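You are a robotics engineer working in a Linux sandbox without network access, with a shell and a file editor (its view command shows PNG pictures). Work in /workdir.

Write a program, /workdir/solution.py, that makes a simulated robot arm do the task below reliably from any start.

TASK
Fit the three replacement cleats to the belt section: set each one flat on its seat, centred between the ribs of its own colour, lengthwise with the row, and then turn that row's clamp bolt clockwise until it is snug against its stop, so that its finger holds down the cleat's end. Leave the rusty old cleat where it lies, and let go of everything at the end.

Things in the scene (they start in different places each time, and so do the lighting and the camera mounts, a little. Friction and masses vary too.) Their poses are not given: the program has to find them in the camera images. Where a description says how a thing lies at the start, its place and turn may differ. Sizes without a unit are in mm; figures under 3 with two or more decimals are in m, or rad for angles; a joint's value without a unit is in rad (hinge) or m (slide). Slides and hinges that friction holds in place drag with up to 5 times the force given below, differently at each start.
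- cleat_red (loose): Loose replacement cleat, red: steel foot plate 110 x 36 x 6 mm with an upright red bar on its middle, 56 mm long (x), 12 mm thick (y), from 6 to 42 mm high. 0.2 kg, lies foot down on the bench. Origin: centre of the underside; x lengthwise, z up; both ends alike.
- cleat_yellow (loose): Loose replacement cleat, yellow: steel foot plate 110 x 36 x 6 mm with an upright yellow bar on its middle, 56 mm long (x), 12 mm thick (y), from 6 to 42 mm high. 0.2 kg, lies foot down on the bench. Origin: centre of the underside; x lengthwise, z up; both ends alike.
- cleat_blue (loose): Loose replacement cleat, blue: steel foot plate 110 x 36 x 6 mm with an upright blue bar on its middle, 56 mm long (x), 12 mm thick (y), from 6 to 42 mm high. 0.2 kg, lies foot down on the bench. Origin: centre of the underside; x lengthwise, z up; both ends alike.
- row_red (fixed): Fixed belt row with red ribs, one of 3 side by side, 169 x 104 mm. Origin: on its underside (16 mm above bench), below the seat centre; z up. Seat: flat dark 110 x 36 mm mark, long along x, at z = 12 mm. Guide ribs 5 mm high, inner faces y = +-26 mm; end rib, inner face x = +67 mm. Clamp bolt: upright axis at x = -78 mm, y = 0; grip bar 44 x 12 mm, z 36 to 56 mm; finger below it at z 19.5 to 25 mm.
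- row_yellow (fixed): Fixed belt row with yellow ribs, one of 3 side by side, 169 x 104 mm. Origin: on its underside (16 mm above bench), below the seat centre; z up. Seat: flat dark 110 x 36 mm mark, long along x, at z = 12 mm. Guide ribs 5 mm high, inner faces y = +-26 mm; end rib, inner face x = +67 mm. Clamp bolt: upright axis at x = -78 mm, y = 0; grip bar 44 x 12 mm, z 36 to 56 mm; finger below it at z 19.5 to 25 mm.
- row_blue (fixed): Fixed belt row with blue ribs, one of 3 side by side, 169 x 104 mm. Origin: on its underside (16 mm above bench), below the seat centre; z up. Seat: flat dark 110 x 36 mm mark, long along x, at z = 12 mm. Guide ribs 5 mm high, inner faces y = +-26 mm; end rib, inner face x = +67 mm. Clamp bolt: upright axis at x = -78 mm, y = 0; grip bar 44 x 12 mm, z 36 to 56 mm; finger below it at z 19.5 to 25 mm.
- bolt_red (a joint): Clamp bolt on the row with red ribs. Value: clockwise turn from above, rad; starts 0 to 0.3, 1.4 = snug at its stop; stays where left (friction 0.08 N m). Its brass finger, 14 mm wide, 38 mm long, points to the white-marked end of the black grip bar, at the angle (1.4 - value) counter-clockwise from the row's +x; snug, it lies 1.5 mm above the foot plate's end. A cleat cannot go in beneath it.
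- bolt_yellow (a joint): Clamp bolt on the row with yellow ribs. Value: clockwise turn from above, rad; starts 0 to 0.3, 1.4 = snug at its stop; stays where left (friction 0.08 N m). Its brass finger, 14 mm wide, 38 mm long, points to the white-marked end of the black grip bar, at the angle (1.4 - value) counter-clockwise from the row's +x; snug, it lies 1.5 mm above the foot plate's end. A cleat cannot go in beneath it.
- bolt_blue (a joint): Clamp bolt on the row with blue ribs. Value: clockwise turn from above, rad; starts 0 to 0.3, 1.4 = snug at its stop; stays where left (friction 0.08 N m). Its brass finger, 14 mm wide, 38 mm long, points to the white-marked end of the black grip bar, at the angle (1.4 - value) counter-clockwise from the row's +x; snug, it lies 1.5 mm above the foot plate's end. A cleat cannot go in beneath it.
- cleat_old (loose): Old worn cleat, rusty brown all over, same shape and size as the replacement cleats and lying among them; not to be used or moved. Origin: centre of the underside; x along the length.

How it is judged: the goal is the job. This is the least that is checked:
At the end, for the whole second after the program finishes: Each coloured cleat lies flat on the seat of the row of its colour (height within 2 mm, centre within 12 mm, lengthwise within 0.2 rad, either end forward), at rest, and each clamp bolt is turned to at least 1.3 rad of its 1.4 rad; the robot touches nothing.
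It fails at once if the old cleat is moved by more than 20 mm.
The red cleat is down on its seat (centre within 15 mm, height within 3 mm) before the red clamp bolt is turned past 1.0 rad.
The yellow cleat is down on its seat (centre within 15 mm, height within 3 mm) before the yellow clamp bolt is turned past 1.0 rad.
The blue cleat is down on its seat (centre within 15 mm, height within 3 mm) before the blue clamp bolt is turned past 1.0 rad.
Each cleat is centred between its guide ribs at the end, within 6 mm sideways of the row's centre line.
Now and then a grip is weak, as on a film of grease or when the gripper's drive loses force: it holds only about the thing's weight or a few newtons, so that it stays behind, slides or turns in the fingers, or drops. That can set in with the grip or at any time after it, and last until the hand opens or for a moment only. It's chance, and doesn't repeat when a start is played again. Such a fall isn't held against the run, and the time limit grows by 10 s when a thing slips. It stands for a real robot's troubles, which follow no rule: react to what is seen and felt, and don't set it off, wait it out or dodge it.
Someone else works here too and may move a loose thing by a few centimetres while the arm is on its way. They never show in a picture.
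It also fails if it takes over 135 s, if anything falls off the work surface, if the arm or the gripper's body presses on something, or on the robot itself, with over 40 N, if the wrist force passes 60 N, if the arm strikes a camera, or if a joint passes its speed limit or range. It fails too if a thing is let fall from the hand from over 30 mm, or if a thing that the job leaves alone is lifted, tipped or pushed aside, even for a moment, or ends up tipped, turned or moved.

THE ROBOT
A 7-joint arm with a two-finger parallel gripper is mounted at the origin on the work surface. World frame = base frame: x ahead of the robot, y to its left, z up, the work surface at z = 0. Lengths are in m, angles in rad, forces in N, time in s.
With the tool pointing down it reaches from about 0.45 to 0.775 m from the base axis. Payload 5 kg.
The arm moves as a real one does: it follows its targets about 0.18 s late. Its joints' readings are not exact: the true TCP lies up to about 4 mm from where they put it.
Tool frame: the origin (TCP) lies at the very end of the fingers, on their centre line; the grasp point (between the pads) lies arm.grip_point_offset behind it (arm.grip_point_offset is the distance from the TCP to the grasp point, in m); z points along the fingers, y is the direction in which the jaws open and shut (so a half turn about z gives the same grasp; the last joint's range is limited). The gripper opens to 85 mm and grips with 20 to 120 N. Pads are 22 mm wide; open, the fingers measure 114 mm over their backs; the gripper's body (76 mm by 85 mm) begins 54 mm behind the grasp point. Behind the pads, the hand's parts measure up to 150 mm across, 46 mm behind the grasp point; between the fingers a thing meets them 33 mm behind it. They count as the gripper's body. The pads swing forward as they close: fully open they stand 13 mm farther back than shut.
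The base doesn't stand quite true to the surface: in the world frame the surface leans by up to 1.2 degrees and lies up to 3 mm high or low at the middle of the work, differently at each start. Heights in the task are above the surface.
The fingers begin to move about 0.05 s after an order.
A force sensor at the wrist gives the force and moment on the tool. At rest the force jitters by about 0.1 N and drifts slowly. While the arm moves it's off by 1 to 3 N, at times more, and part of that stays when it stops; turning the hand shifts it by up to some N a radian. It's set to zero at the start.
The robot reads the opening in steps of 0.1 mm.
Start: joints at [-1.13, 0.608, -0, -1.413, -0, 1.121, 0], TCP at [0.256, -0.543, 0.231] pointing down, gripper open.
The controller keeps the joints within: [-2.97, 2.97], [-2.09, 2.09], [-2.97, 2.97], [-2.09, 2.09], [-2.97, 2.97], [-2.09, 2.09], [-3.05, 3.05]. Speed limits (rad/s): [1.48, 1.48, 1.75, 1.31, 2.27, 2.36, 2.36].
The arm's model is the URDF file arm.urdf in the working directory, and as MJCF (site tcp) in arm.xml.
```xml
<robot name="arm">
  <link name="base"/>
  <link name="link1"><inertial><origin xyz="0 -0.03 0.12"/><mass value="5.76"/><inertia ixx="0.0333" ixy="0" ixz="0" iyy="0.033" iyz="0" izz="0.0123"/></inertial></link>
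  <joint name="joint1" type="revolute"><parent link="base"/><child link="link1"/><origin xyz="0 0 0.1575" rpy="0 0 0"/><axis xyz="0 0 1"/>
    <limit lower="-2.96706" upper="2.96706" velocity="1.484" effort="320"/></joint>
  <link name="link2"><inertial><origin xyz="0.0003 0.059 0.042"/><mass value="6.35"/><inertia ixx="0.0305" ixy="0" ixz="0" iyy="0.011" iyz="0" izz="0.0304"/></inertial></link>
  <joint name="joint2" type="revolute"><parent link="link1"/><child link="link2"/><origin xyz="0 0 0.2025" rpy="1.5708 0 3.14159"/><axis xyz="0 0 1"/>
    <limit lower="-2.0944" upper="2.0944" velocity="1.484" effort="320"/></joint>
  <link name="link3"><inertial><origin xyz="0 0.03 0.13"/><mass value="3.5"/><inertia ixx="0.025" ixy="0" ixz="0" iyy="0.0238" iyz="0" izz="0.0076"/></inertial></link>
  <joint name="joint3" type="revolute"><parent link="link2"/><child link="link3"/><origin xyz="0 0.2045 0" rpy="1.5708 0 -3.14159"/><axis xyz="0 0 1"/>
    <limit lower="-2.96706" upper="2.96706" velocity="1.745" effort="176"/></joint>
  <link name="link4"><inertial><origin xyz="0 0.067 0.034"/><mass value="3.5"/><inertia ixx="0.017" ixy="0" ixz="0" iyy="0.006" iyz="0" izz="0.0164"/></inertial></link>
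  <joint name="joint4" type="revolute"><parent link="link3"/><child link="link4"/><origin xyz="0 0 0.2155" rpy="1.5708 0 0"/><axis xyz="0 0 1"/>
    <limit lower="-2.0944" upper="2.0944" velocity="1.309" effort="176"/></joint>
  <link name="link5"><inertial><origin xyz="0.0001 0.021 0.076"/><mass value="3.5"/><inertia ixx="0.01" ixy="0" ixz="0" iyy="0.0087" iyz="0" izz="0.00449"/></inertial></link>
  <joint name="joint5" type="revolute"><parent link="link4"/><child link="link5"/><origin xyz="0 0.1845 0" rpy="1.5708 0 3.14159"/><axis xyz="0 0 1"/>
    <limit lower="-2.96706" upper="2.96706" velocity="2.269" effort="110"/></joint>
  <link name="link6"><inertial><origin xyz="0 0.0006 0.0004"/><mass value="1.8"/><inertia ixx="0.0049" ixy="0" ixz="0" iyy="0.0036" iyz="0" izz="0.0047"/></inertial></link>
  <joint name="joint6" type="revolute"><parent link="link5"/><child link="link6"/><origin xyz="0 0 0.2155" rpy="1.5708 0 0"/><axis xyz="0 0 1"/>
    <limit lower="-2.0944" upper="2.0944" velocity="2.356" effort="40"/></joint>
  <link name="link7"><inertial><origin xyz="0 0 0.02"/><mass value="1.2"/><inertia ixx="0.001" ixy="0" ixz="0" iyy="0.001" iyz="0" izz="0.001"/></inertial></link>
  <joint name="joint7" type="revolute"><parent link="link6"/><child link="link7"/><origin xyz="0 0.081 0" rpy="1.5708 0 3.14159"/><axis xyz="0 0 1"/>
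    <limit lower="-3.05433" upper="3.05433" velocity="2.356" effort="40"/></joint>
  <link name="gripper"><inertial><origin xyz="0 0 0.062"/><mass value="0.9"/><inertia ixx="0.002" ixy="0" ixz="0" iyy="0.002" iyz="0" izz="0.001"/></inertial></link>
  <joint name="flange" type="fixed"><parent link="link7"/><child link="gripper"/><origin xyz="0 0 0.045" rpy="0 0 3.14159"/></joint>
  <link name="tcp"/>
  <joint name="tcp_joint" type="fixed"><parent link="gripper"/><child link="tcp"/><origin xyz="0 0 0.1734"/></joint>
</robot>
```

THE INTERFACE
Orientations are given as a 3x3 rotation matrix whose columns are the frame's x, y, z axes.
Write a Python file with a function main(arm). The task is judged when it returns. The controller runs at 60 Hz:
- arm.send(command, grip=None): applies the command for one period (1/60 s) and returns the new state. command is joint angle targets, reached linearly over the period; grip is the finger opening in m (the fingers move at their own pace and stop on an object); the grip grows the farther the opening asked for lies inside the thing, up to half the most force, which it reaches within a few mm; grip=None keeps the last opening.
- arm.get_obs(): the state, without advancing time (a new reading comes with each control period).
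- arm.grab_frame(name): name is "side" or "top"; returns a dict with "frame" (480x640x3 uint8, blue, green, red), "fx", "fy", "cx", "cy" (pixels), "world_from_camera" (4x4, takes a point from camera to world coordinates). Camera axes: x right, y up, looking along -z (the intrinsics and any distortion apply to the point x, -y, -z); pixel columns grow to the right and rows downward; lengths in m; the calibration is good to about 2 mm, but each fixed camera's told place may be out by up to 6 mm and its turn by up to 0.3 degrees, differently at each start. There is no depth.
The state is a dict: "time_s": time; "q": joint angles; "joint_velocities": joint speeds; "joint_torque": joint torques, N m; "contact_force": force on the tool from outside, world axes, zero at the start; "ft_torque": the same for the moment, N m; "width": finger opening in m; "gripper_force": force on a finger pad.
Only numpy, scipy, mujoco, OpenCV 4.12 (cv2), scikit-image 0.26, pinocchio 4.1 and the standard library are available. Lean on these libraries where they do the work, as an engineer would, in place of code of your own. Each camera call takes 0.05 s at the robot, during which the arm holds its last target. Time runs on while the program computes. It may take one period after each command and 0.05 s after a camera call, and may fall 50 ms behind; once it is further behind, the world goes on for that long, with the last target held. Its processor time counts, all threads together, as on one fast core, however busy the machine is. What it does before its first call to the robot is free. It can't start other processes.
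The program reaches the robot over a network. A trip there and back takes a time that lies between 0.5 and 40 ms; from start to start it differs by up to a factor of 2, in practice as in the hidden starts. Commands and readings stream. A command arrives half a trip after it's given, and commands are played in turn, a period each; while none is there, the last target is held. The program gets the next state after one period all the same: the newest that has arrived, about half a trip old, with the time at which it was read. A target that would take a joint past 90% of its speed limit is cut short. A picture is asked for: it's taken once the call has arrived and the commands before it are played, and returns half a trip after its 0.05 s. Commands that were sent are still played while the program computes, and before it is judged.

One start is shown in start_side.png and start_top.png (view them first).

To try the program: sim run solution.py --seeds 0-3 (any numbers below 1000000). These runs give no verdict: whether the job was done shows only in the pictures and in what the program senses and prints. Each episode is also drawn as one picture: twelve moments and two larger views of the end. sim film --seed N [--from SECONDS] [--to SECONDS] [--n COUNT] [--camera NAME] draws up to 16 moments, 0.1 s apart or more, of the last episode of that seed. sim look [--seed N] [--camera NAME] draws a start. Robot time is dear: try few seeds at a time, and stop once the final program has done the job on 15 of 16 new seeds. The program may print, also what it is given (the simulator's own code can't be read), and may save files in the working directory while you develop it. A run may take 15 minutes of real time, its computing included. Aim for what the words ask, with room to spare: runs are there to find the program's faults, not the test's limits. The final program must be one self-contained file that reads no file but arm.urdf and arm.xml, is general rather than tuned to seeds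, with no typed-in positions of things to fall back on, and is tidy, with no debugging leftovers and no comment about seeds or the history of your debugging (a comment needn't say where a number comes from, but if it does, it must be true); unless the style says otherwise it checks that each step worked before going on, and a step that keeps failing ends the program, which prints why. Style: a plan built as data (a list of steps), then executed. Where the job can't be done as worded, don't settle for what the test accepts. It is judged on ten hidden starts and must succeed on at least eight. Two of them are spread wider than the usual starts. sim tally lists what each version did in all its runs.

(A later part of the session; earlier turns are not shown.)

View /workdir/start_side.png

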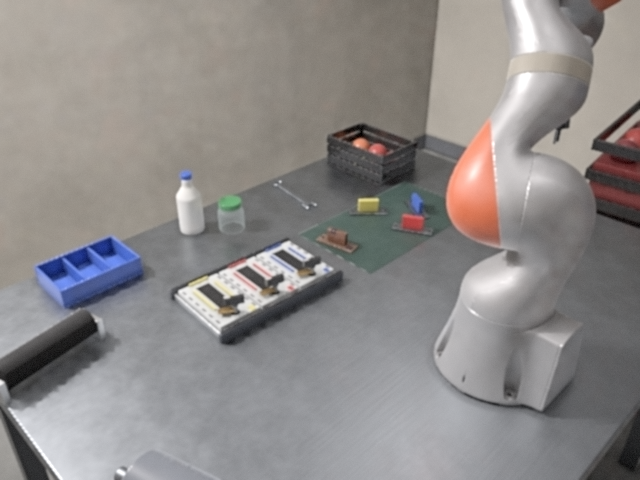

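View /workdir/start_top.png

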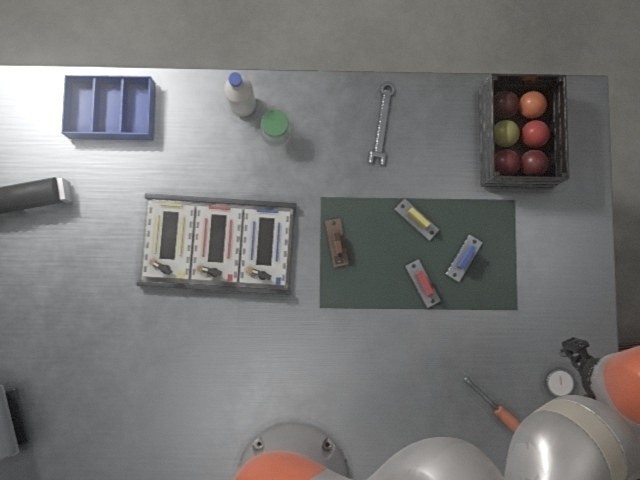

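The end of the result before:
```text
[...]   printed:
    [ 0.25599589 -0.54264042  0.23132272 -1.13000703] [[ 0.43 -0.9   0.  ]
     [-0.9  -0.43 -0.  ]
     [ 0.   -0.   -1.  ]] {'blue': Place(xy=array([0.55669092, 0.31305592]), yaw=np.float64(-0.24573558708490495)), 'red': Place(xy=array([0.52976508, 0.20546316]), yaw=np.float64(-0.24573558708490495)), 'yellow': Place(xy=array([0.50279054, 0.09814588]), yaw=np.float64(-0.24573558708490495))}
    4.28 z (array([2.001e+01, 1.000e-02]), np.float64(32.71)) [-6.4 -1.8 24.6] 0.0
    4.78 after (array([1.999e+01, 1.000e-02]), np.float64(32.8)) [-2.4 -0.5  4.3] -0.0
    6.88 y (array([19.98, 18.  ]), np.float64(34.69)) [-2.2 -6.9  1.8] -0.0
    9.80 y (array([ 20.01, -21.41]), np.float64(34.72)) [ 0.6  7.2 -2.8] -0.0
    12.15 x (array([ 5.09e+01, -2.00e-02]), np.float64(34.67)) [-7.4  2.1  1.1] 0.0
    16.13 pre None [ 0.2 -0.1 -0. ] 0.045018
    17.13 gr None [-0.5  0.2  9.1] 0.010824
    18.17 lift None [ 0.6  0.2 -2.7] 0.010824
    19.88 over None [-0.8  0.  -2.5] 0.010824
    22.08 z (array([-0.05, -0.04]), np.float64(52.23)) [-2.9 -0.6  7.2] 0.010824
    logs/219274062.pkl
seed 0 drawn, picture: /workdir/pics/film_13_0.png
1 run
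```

```bash
cd /workdir; cat > pl.py <<'E'
import sys,pickle,glob,numpy as np,cv2,mujoco
m=mujoco.MjModel.from_xml_path('arm.xml');d=mujoco.MjData(m)
def fk(q):
    d.qpos[:]=q;mujoco.mj_kinematics(m,d);return d.site_xpos[0].copy()
def load(f): return pickle.load(open(f,'rb'))
def dump(L,a,b,k=1):
    for q,g,o in [l for l in L if a<=l[2]['time_s']<=b][::k]:
        print('%.2f'%o['time_s'],(fk(q)*1e3).round(1),(fk(o['q'])*1e3).round(1),'q7 %.3f %.3f'%(q[6],o['q'][6]),o['contact_force'].round(1),o['ft_torque'].round(3),'%.1f %.1f %.0f'%(g*1e3,o['width']*1e3,o['gripper_force']))
if __name__=='__main__':
    np.set_printoptions(suppress=True,linewidth=200)
    dump(load(sys.argv[1])[0],float(sys.argv[2]),float(sys.argv[3]),int(sys.argv[4]))
E
f=logs/219274062.pkl; python3 pl.py $f 4.15 4.7 1; echo; python3 pl.py $f 6.7 7.2 3;echo; python3 pl.py $f 16.1 20.3 5; echo;python3 pl.py $f 21.9 23 3
python3 -c "
from pl import *
L,F=load('$f');I=[x[2]['frame'] for x in F[1:]];I.append(I[-1]*0)
cv2.imwrite('z.png',np.vstack([np.hstack(I[i:i+3]) for i in range(0,9,3)]))"
```

View /workdir/z.png

```text
4.15 [549.2 200.6  31.6] [549.1 200.6  34.1] q7 0.596 0.596 [-1.   0.1  0.1] [0.007 0.032 0.006] 0.0 0.0 0
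4.17 [549.2 200.6  31.4] [549.2 200.6  33.9] q7 0.596 0.596 [-1.  -0.2  0.1] [ 0.003  0.021 -0.001] 0.0 0.0 0
4.18 [549.2 200.6  31.2] [549.2 200.6  33.7] q7 0.596 0.596 [-0.8 -0.3 -0.2] [ 0.005  0.03  -0.003] 0.0 0.0 0
4.20 [549.2 200.6  31. ] [549.2 200.6  33.5] q7 0.596 0.596 [-0.7 -0.   0.2] [0.005 0.024 0.006] 0.0 0.0 0
4.22 [549.2 200.6  30.8] [549.2 200.6  33.3] q7 0.596 0.596 [-0.4 -0.   0.3] [ 0.007  0.015 -0.002] 0.0 0.0 0
4.23 [549.2 200.6  30.6] [549.2 200.6  33.1] q7 0.596 0.596 [-0.6 -0.3  0. ] [0.002 0.018 0.012] 0.0 0.0 0
4.25 [549.2 200.6  30.4] [549.2 200.6  32.9] q7 0.596 0.596 [-0.6 -0.1  0.2] [0.008 0.013 0.005] 0.0 0.0 0
4.27 [549.2 200.6  30.2] [549.2 200.6  32.7] q7 0.596 0.596 [-2.7 -0.1 14.8] [0.072 0.47  0.003] 0.0 0.0 8
4.28 [549.2 200.6  32.7] [549.2 200.6  32.6] q7 0.596 0.596 [-6.4 -1.8 24.6] [-0.353  1.302  0.005] 0.0 0.0 12
4.30 [549.2 200.6  32.7] [549.2 200.6  32.6] q7 0.596 0.596 [-8.3 -2.5 30.9] [-0.479  1.716  0.001] 0.0 0.0 15
4.32 [549.2 200.6  32.7] [549.2 200.6  32.5] q7 0.596 0.596 [-9.9 -2.8 37.2] [-0.593  2.062  0.003] 0.0 0.0 19
4.33 [549.2 200.6  32.7] [549.2 200.7  32.5] q7 0.596 0.596 [-12.   -3.6  43.7] [-0.726  2.49   0.006] 0.0 0.0 22
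4.35 [549.2 200.6  32.7] [549.2 200.7  32.5] q7 0.596 0.596 [-13.2  -4.3  48.4] [-0.854  2.8    0.012] 0.0 0.0 24
4.37 [549.2 200.6  32.7] [549.2 200.7  32.5] q7 0.596 0.596 [-12.7  -4.   44. ] [-0.858  2.697  0.004] 0.0 0.0 22
4.38 [549.2 200.6  32.7] [549.2 200.7  32.5] q7 0.596 0.596 [-11.4  -3.8  37.6] [-0.75   2.394  0.008] 0.0 0.0 19
4.40 [549.2 200.6  32.7] [549.2 200.7  32.6] q7 0.596 0.596 [-10.6  -3.2  32.6] [-0.653  2.151 -0.002] 0.0 0.0 16
4.42 [549.2 200.6  32.7] [549.2 200.6  32.6] q7 0.596 0.596 [-9.4 -2.8 28.2] [-0.596  1.971  0.001] 0.0 0.0 14
4.43 [549.2 200.6  32.7] [549.2 200.6  32.6] q7 0.596 0.596 [-8.6 -2.5 24.4] [-0.528  1.747  0.009] 0.0 0.0 12
4.45 [549.2 200.6  32.7] [549.2 200.6  32.7] q7 0.596 0.596 [-7.6 -2.2 21. ] [-0.448  1.533  0.003] 0.0 0.0 11
4.47 [549.2 200.6  32.7] [549.2 200.6  32.7] q7 0.596 0.596 [-6.9 -2.  18. ] [-0.383  1.35   0.008] 0.0 0.0 9
4.48 [549.2 200.6  32.7] [549.2 200.6  32.7] q7 0.596 0.596 [-6.1 -1.7 16. ] [-0.337  1.201  0.01 ] 0.0 0.0 8
4.50 [549.2 200.6  32.7] [549.2 200.6  32.7] q7 0.596 0.596 [-5.3 -1.6 14.1] [-0.294  1.071  0.006] 0.0 0.0 7
4.52 [549.2 200.6  32.7] [549.2 200.6  32.7] q7 0.596 0.596 [-5.1 -1.4 12.2] [-0.26   0.96   0.015] 0.0 0.0 6
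4.53 [549.2 200.6  32.7] [549.2 200.6  32.7] q7 0.596 0.596 [-4.4 -1.  10.5] [-0.201  0.813  0.009] 0.0 0.0 5
4.55 [549.2 200.6  32.7] [549.2 200.6  32.7] q7 0.596 0.596 [-4.  -0.9  9.9] [-0.189  0.768  0.013] 0.0 0.0 5
4.57 [549.2 200.6  32.7] [549.2 200.6  32.8] q7 0.596 0.596 [-3.7 -1.1  8.8] [-0.173  0.703  0.019] 0.0 0.0 4
4.58 [549.2 200.6  32.7] [549.2 200.6  32.7] q7 0.596 0.596 [-3.4 -0.8  8. ] [-0.153  0.639  0.015] 0.0 -0.0 4
4.60 [549.2 200.6  32.7] [549.2 200.6  32.8] q7 0.596 0.596 [-3.2 -0.7  7.3] [-0.126  0.594  0.013] 0.0 -0.0 4
4.62 [549.2 200.6  32.7] [549.2 200.6  32.8] q7 0.596 0.596 [-3.2 -1.   6.6] [-0.116  0.556  0.009] 0.0 -0.0 3
4.63 [549.2 200.6  32.7] [549.2 200.6  32.8] q7 0.596 0.596 [-2.9 -0.5  6.4] [-0.104  0.515  0.016] 0.0 -0.0 3
4.65 [549.2 200.6  32.7] [549.2 200.6  32.8] q7 0.596 0.596 [-2.7 -0.5  5.9] [-0.09   0.496  0.012] 0.0 -0.0 3
4.67 [549.2 200.6  32.7] [549.1 200.6  32.8] q7 0.596 0.596 [-2.7 -0.9  5.4] [-0.085  0.471  0.014] 0.0 -0.0 3
4.68 [549.2 200.6  32.7] [549.1 200.6  32.8] q7 0.596 0.596 [-2.9 -0.7  5.7] [-0.094  0.456  0.016] 0.0 -0.0 3
4.70 [549.2 200.6  32.7] [549.2 200.6  32.8] q7 0.596 0.596 [-2.7 -0.4  5.2] [-0.083  0.432  0.013] 0.0 -0.0 3

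6.70 [553.7 218.6  34.7] [553.1 216.2  34.7] q7 0.622 0.618 [-0.6 -0.   0.1] [-0.001  0.024  0.005] 0.0 0.0 0
6.75 [553.8 219.2  34.7] [553.2 216.8  34.7] q7 0.623 0.619 [-0.6  0.   0.2] [-0.002  0.033  0.005] 0.0 0.0 0
6.80 [554.  219.8  34.7] [553.4 217.4  34.7] q7 0.623 0.620 [-1.  -0.1  0.1] [0.009 0.035 0.011] 0.0 0.0 0
6.85 [554.1 220.4  34.7] [553.5 217.9  34.7] q7 0.624 0.621 [-1.  -3.1 -0. ] [-0.751  0.115  0.026] 0.0 -0.0 2
6.90 [553.5 218.1  34.7] [553.6 218.2  34.7] q7 0.621 0.622 [-2.9 -8.5  2.9] [-1.763  0.408  0.023] 0.0 -0.0 4
6.95 [553.5 218.1  34.7] [553.6 218.3  34.6] q7 0.621 0.622 [ -3.7 -12.3   4.6] [-2.726  0.654  0.028] 0.0 -0.0 7
7.00 [553.5 218.1  34.7] [553.6 218.2  34.6] q7 0.621 0.622 [-3.5 -9.3  4.9] [-2.049  0.602  0.032] 0.0 -0.0 5
7.05 [553.5 218.1  34.7] [553.6 218.1  34.6] q7 0.621 0.622 [-2.2 -7.4  3.2] [-1.524  0.324  0.036] 0.0 -0.0 4
7.10 [553.5 218.1  34.7] [553.6 218.   34.7] q7 0.621 0.622 [-1.7 -5.1  2.1] [-1.113  0.2    0.02 ] 0.0 -0.0 3
7.15 [553.5 218.1  34.7] [553.6 217.9  34.7] q7 0.621 0.621 [-1.4 -4.2  1.3] [-0.865  0.103  0.021] 0.0 -0.0 2
7.20 [553.4 217.8  34.7] [553.6 217.9  34.7] q7 0.621 0.621 [-1.  -3.3  0.9] [-0.725  0.06   0.016] 0.0 -0.0 2

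16.10 [ 435.  -133.4   20. ] [ 435.  -133.4   20.5] q7 1.428 1.428 [0.8 0.  0.1] [-0.    -0.019 -0.001] 45.0 45.0 0
16.18 [ 435.  -133.4   20. ] [ 435.  -133.4   20.2] q7 1.428 1.428 [ 0.2 -0.2 -0.1] [ 0.    -0.016  0.   ] 0.0 45.0 0
16.27 [ 435.  -133.4   20. ] [ 435.  -133.4   20.1] q7 1.428 1.428 [ 0.4 -0.4  0.1] [-0.007 -0.02  -0.002] 0.0 39.1 0
16.35 [ 435.  -133.4   20. ] [ 435.  -133.4   20. ] q7 1.428 1.428 [ 0.4  0.  -0.1] [-0.004 -0.006  0.003] 0.0 26.7 0
16.43 [ 435.  -133.4   20. ] [ 435.  -133.4   20. ] q7 1.428 1.428 [ 1.  -0.7  0.1] [-0.022 -0.076 -0.002] 0.0 14.3 0
16.52 [ 435.  -133.4   20. ] [ 435.2 -133.4   20.1] q7 1.428 1.428 [-0.6  0.3  9.5] [0.069 0.196 0.012] 0.0 10.8 59
16.60 [ 435.  -133.4   20. ] [ 435.2 -133.4   20.1] q7 1.428 1.428 [-0.5  0.1  9.2] [0.068 0.208 0.008] 0.0 10.8 59
16.68 [ 435.  -133.4   20. ] [ 435.2 -133.4   20.2] q7 1.428 1.428 [-0.6  0.3  8.8] [0.066 0.22  0.01 ] 0.0 10.8 59
16.77 [ 435.  -133.4   20. ] [ 435.2 -133.4   20.1] q7 1.428 1.428 [-0.6 -0.1  8.9] [0.073 0.227 0.001] 0.0 10.8 59
16.85 [ 435.  -133.4   20. ] [ 435.1 -133.4   20.1] q7 1.428 1.428 [-0.6  0.4  9.1] [0.062 0.218 0.013] 0.0 10.8 59
16.93 [ 435.  -133.4   20. ] [ 435.1 -133.4   20.1] q7 1.428 1.428 [-0.4  0.2  9.2] [0.069 0.214 0.009] 0.0 10.8 59
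17.02 [ 435.  -133.4   20. ] [ 435.1 -133.4   20.1] q7 1.428 1.428 [-0.4  0.4  9. ] [0.07  0.22  0.009] 0.0 10.8 59
17.10 [ 435.  -133.4   20. ] [ 435.2 -133.4   20.1] q7 1.428 1.428 [-0.4  0.4  9.1] [0.068 0.227 0.008] 0.0 10.8 59
17.18 [ 435.  -133.4   22.9] [ 435.2 -133.4   20.1] q7 1.428 1.428 [-0.6  0.1  9.1] [0.067 0.224 0.009] 0.0 10.8 59
17.27 [ 435.  -133.4   39.4] [ 435.1 -133.4   20.4] q7 1.428 1.428 [ 0.3 -0.  -4.1] [ 0.007 -0.015 -0.001] 0.0 10.8 58
17.35 [ 435.  -133.4   65. ] [ 434.8 -133.3   24.5] q7 1.428 1.428 [ 0.3 -0.2 -6.1] [ 0.007 -0.013 -0.005] 0.0 10.8 58
17.43 [ 435.  -133.4   90.6] [ 434.9 -133.3   37. ] q7 1.428 1.428 [ 0.  -0.3 -6.3] [ 0.008 -0.006  0.   ] 0.0 10.8 58
17.52 [ 435.  -133.4  107.1] [ 435.2 -133.5   56.8] q7 1.428 1.428 [ 0.6  1.  -4.4] [ 0.009 -0.009 -0.006] 0.0 10.8 58
17.60 [ 435.  -133.4  110. ] [ 435.6 -133.6   78.5] q7 1.428 1.428 [ 0.5  0.2 -2. ] [ 0.001 -0.015 -0.002] 0.0 10.8 58
17.68 [ 435.  -133.4  110. ] [ 435.8 -133.6   95. ] q7 1.428 1.428 [-0.3  0.5  0.2] [ 0.005 -0.02   0.005] 0.0 10.8 58
17.77 [ 435.  -133.4  110. ] [ 435.5 -133.6  103.6] q7 1.428 1.428 [-0.  -0.1 -1.4] [ 0.013 -0.008 -0.001] 0.0 10.8 58
17.85 [ 435.  -133.4  110. ] [ 435.3 -133.5  107.3] q7 1.428 1.428 [ 0.4  0.3 -2.5] [ 0.02  -0.013  0.004] 0.0 10.8 58
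17.93 [ 435.  -133.4  110. ] [ 435.1 -133.4  108.9] q7 1.428 1.428 [ 0.5  0.1 -2.2] [ 0.004 -0.013  0.003] 0.0 10.8 58
18.02 [ 435.  -133.4  110. ] [ 435.  -133.4  109.5] q7 1.428 1.428 [ 0.1 -0.  -2.8] [ 0.011 -0.017 -0.005] 0.0 10.8 58
18.10 [ 435.  -133.4  110. ] [ 435.  -133.4  109.8] q7 1.428 1.428 [ 0.6 -0.2 -2.8] [ 0.004 -0.023  0.002] 0.0 10.8 58
18.35 [ 435.2 -133.2  110. ] [ 435.  -133.4  109.9] q7 1.427 1.428 [ 0.5 -0.1 -2.9] [ 0.003 -0.011 -0.001] 0.0 10.8 58
18.43 [ 440.3 -126.4  110. ] [ 435.  -133.3  109.9] q7 1.406 1.428 [ 0.2 -0.3 -2.6] [-0.004 -0.007 -0.   ] 0.0 10.8 58
18.52 [ 452.  -109.7  110. ] [ 435.9 -132.2  109.9] q7 1.355 1.424 [-1.1 -1.8 -2.7] [-0.104  0.087 -0.012] 0.0 10.8 58
18.60 [468.3 -83.3 110. ] [ 440.2 -126.4  109.9] q7 1.280 1.405 [-2.4 -2.1 -2.7] [-0.199  0.12  -0.011] 0.0 10.8 58
18.68 [486.6 -47.8 110. ] [ 449.7 -113.2  110. ] q7 1.185 1.364 [-1.9 -2.8 -2.9] [-0.209  0.119 -0.006] 0.0 10.8 58
18.77 [503.8  -4.9 110. ] [463.6 -91.4 110. ] q7 1.077 1.301 [-1.1 -3.5 -2.1] [-0.203  0.047 -0.01 ] 0.0 10.8 58
18.85 [517.6  42.6 110. ] [480.4 -61.  110. ] q7 0.966 1.218 [-0.6 -1.5 -3.2] [-0.194  0.002 -0.008] 0.0 10.8 58
18.93 [526.6  90.6 110. ] [497.4 -22.9 110. ] q7 0.859 1.121 [ 1.1 -0.9 -3.8] [-0.128 -0.052 -0.007] 0.0 10.8 58
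19.02 [530.8 134.6 110. ] [512.2  20.6 110. ] q7 0.764 1.016 [ 1.2 -1.8 -3.6] [-0.05  -0.098 -0.009] 0.0 10.8 58
19.10 [531.4 170.5 110. ] [523.   66.4 110. ] q7 0.688 0.912 [ 0.8  0.2 -2.5] [ 0.063 -0.102  0.007] 0.0 10.8 58
19.18 [530.5 194.8 110. ] [529.2 110.3 110. ] q7 0.638 0.816 [-0.3  1.6 -1.6] [ 0.157 -0.077  0.007] 0.0 10.8 58
19.27 [529.8 205.2 110. ] [531.4 148.2 110. ] q7 0.616 0.736 [-1.3  3.3 -3.2] [ 0.245 -0.036  0.012] 0.0 10.8 58
19.35 [529.8 205.5 110. ] [531.3 176.5 110. ] q7 0.616 0.678 [-0.5  3.6 -4. ] [0.316 0.002 0.011] 0.0 10.8 58
19.43 [529.8 205.5 110. ] [530.5 192.9 109.9] q7 0.616 0.644 [-1.1  3.3 -2.7] [0.234 0.036 0.019] 0.0 10.8 58
19.52 [529.8 205.5 110. ] [530.  200.3 109.9] q7 0.616 0.628 [-0.7  1.2 -2.3] [ 0.114  0.03  -0.003] 0.0 10.8 58
19.60 [529.8 205.5 110. ] [529.8 203.3 109.9] q7 0.616 0.621 [-0.5  0.7 -2.8] [ 0.055  0.025 -0.002] 0.0 10.8 58
19.68 [529.8 205.5 110. ] [529.7 204.6 109.9] q7 0.616 0.618 [-0.9  0.4 -2.7] [0.023 0.032 0.006] 0.0 10.8 58
19.77 [529.8 205.5 110. ] [529.7 205.1 109.9] q7 0.616 0.617 [-0.6  0.  -2.6] [0.015 0.023 0.005] 0.0 10.8 58
19.85 [529.8 205.5 110. ] [529.7 205.3 109.9] q7 0.616 0.616 [-0.9 -0.1 -2.7] [0.003 0.028 0.004] 0.0 10.8 58
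20.10 [529.8 205.5 107. ] [529.7 205.4 109.9] q7 0.616 0.616 [-1.  -0.1 -2.4] [0.005 0.024 0.007] 0.0 10.8 58
20.18 [529.8 205.5  91.4] [529.7 205.4 109.6] q7 0.616 0.616 [-0.8 -0.1 -1.3] [-0.004  0.037  0.013] 0.0 10.8 58
20.27 [529.8 205.5  73. ] [530.  205.5 105.5] q7 0.616 0.616 [-0.6 -0.4  0.1] [0.002 0.021 0.008] 0.0 10.8 58

21.90 [529.8 205.5  51.8] [529.7 205.4  54.2] q7 0.616 0.616 [-0.8  0.1 -2.5] [0.01  0.023 0.006] 0.0 10.8 58
21.95 [529.8 205.5  51.2] [529.7 205.4  53.6] q7 0.616 0.616 [-0.8 -0.  -2.6] [0.017 0.037 0.013] 0.0 10.8 58
22.00 [529.8 205.5  50.6] [529.7 205.4  53. ] q7 0.616 0.616 [-1.   0.1 -2.3] [0.012 0.026 0.005] 0.0 10.8 58
22.05 [529.8 205.5  50. ] [529.7 205.4  52.4] q7 0.616 0.616 [-1.6 -0.   0.1] [0.025 0.026 0.006] 0.0 10.8 59
22.10 [529.7 205.4  52.2] [529.8 205.5  51.9] q7 0.616 0.616 [-4.7 -2.  16.3] [-0.306  0.293 -0.006] 0.0 10.8 61
22.15 [529.7 205.4  52.2] [530.  205.5  51.8] q7 0.616 0.616 [-8.1 -3.2 33.4] [-0.394  1.011  0.017] 0.0 10.8 64
22.20 [529.7 205.4  52.2] [530.  205.5  51.9] q7 0.616 0.616 [-4.8 -1.4 18.7] [-0.125  0.424 -0.001] 0.0 10.8 62
22.25 [529.7 205.4  52.2] [530.  205.6  52. ] q7 0.616 0.616 [-1.9 -0.2  8.1] [ 0.062 -0.2    0.02 ] 0.0 10.8 60
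22.30 [529.7 205.4  52.2] [530.  205.6  52.1] q7 0.616 0.616 [0.4 0.6 3.4] [ 0.135 -0.568  0.014] 0.0 10.8 59
22.35 [529.7 205.4  52.2] [530.  205.6  52.1] q7 0.616 0.616 [0.1 0.6 2. ] [ 0.102 -0.449  0.016] 0.0 10.8 59
22.40 [529.7 205.4  52.2] [529.9 205.5  52.2] q7 0.616 0.616 [-0.1  0.3  1.4] [ 0.074 -0.376  0.019] 40.0 10.8 59
22.45 [529.7 205.4  52.2] [529.9 205.5  52.2] q7 0.616 0.616 [0.  0.3 1.1] [ 0.076 -0.358  0.007] 40.0 10.8 59
22.50 [529.7 205.4  52.2] [529.8 205.5  52.2] q7 0.616 0.616 [-0.6  0.1 -0. ] [-0.001  0.017  0.003] 40.0 14.4 0
22.55 [529.7 205.4  52.2] [529.7 205.5  52.2] q7 0.616 0.616 [-0.9 -0.1 -0.3] [0.006 0.023 0.01 ] 40.0 21.6 0
22.60 [529.7 205.4  52.2] [529.7 205.4  52.2] q7 0.616 0.616 [-0.8  0.1  0.1] [0.002 0.022 0.008] 40.0 29.2 0
22.65 [529.7 205.4  52.2] [529.7 205.5  52.2] q7 0.616 0.616 [-0.7 -0.2  0.2] [0.    0.026 0.01 ] 40.0 36.5 0
22.70 [529.7 205.4  52.2] [529.7 205.4  52.2] q7 0.616 0.616 [-0.8  0.1 -0.1] [0.006 0.023 0.008] 40.0 39.9 0
22.75 [529.7 205.4  52.2] [529.7 205.4  52.2] q7 0.616 0.616 [-0.6  0.1 -0.1] [0.001 0.022 0.009] 40.0 40.0 0
22.80 [529.7 205.4  52.2] [529.7 205.4  52.2] q7 0.616 0.616 [-0.7  0.1 -0.1] [0.003 0.011 0.013] 40.0 40.0 0
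22.85 [529.7 205.4  52.2] [529.7 205.4  52.2] q7 0.616 0.616 [-0.6  0.1 -0.1] [0.011 0.023 0.002] 40.0 40.0 0
22.90 [529.7 205.4  52.2] [529.7 205.4  52.2] q7 0.616 0.616 [-0.7 -0.1 -0.1] [0.006 0.013 0.004] 40.0 40.0 0
22.95 [529.7 205.4  52.2] [529.7 205.4  52.2] q7 0.616 0.616 [-0.7  0.   0. ] [0.003 0.028 0.01 ] 40.0 40.0 0
23.00 [529.7 205.4  52.6] [529.7 205.4  52.2] q7 0.616 0.616 [-0.6 -0.  -0. ] [0.001 0.026 0.001] 40.0 40.0 0
```

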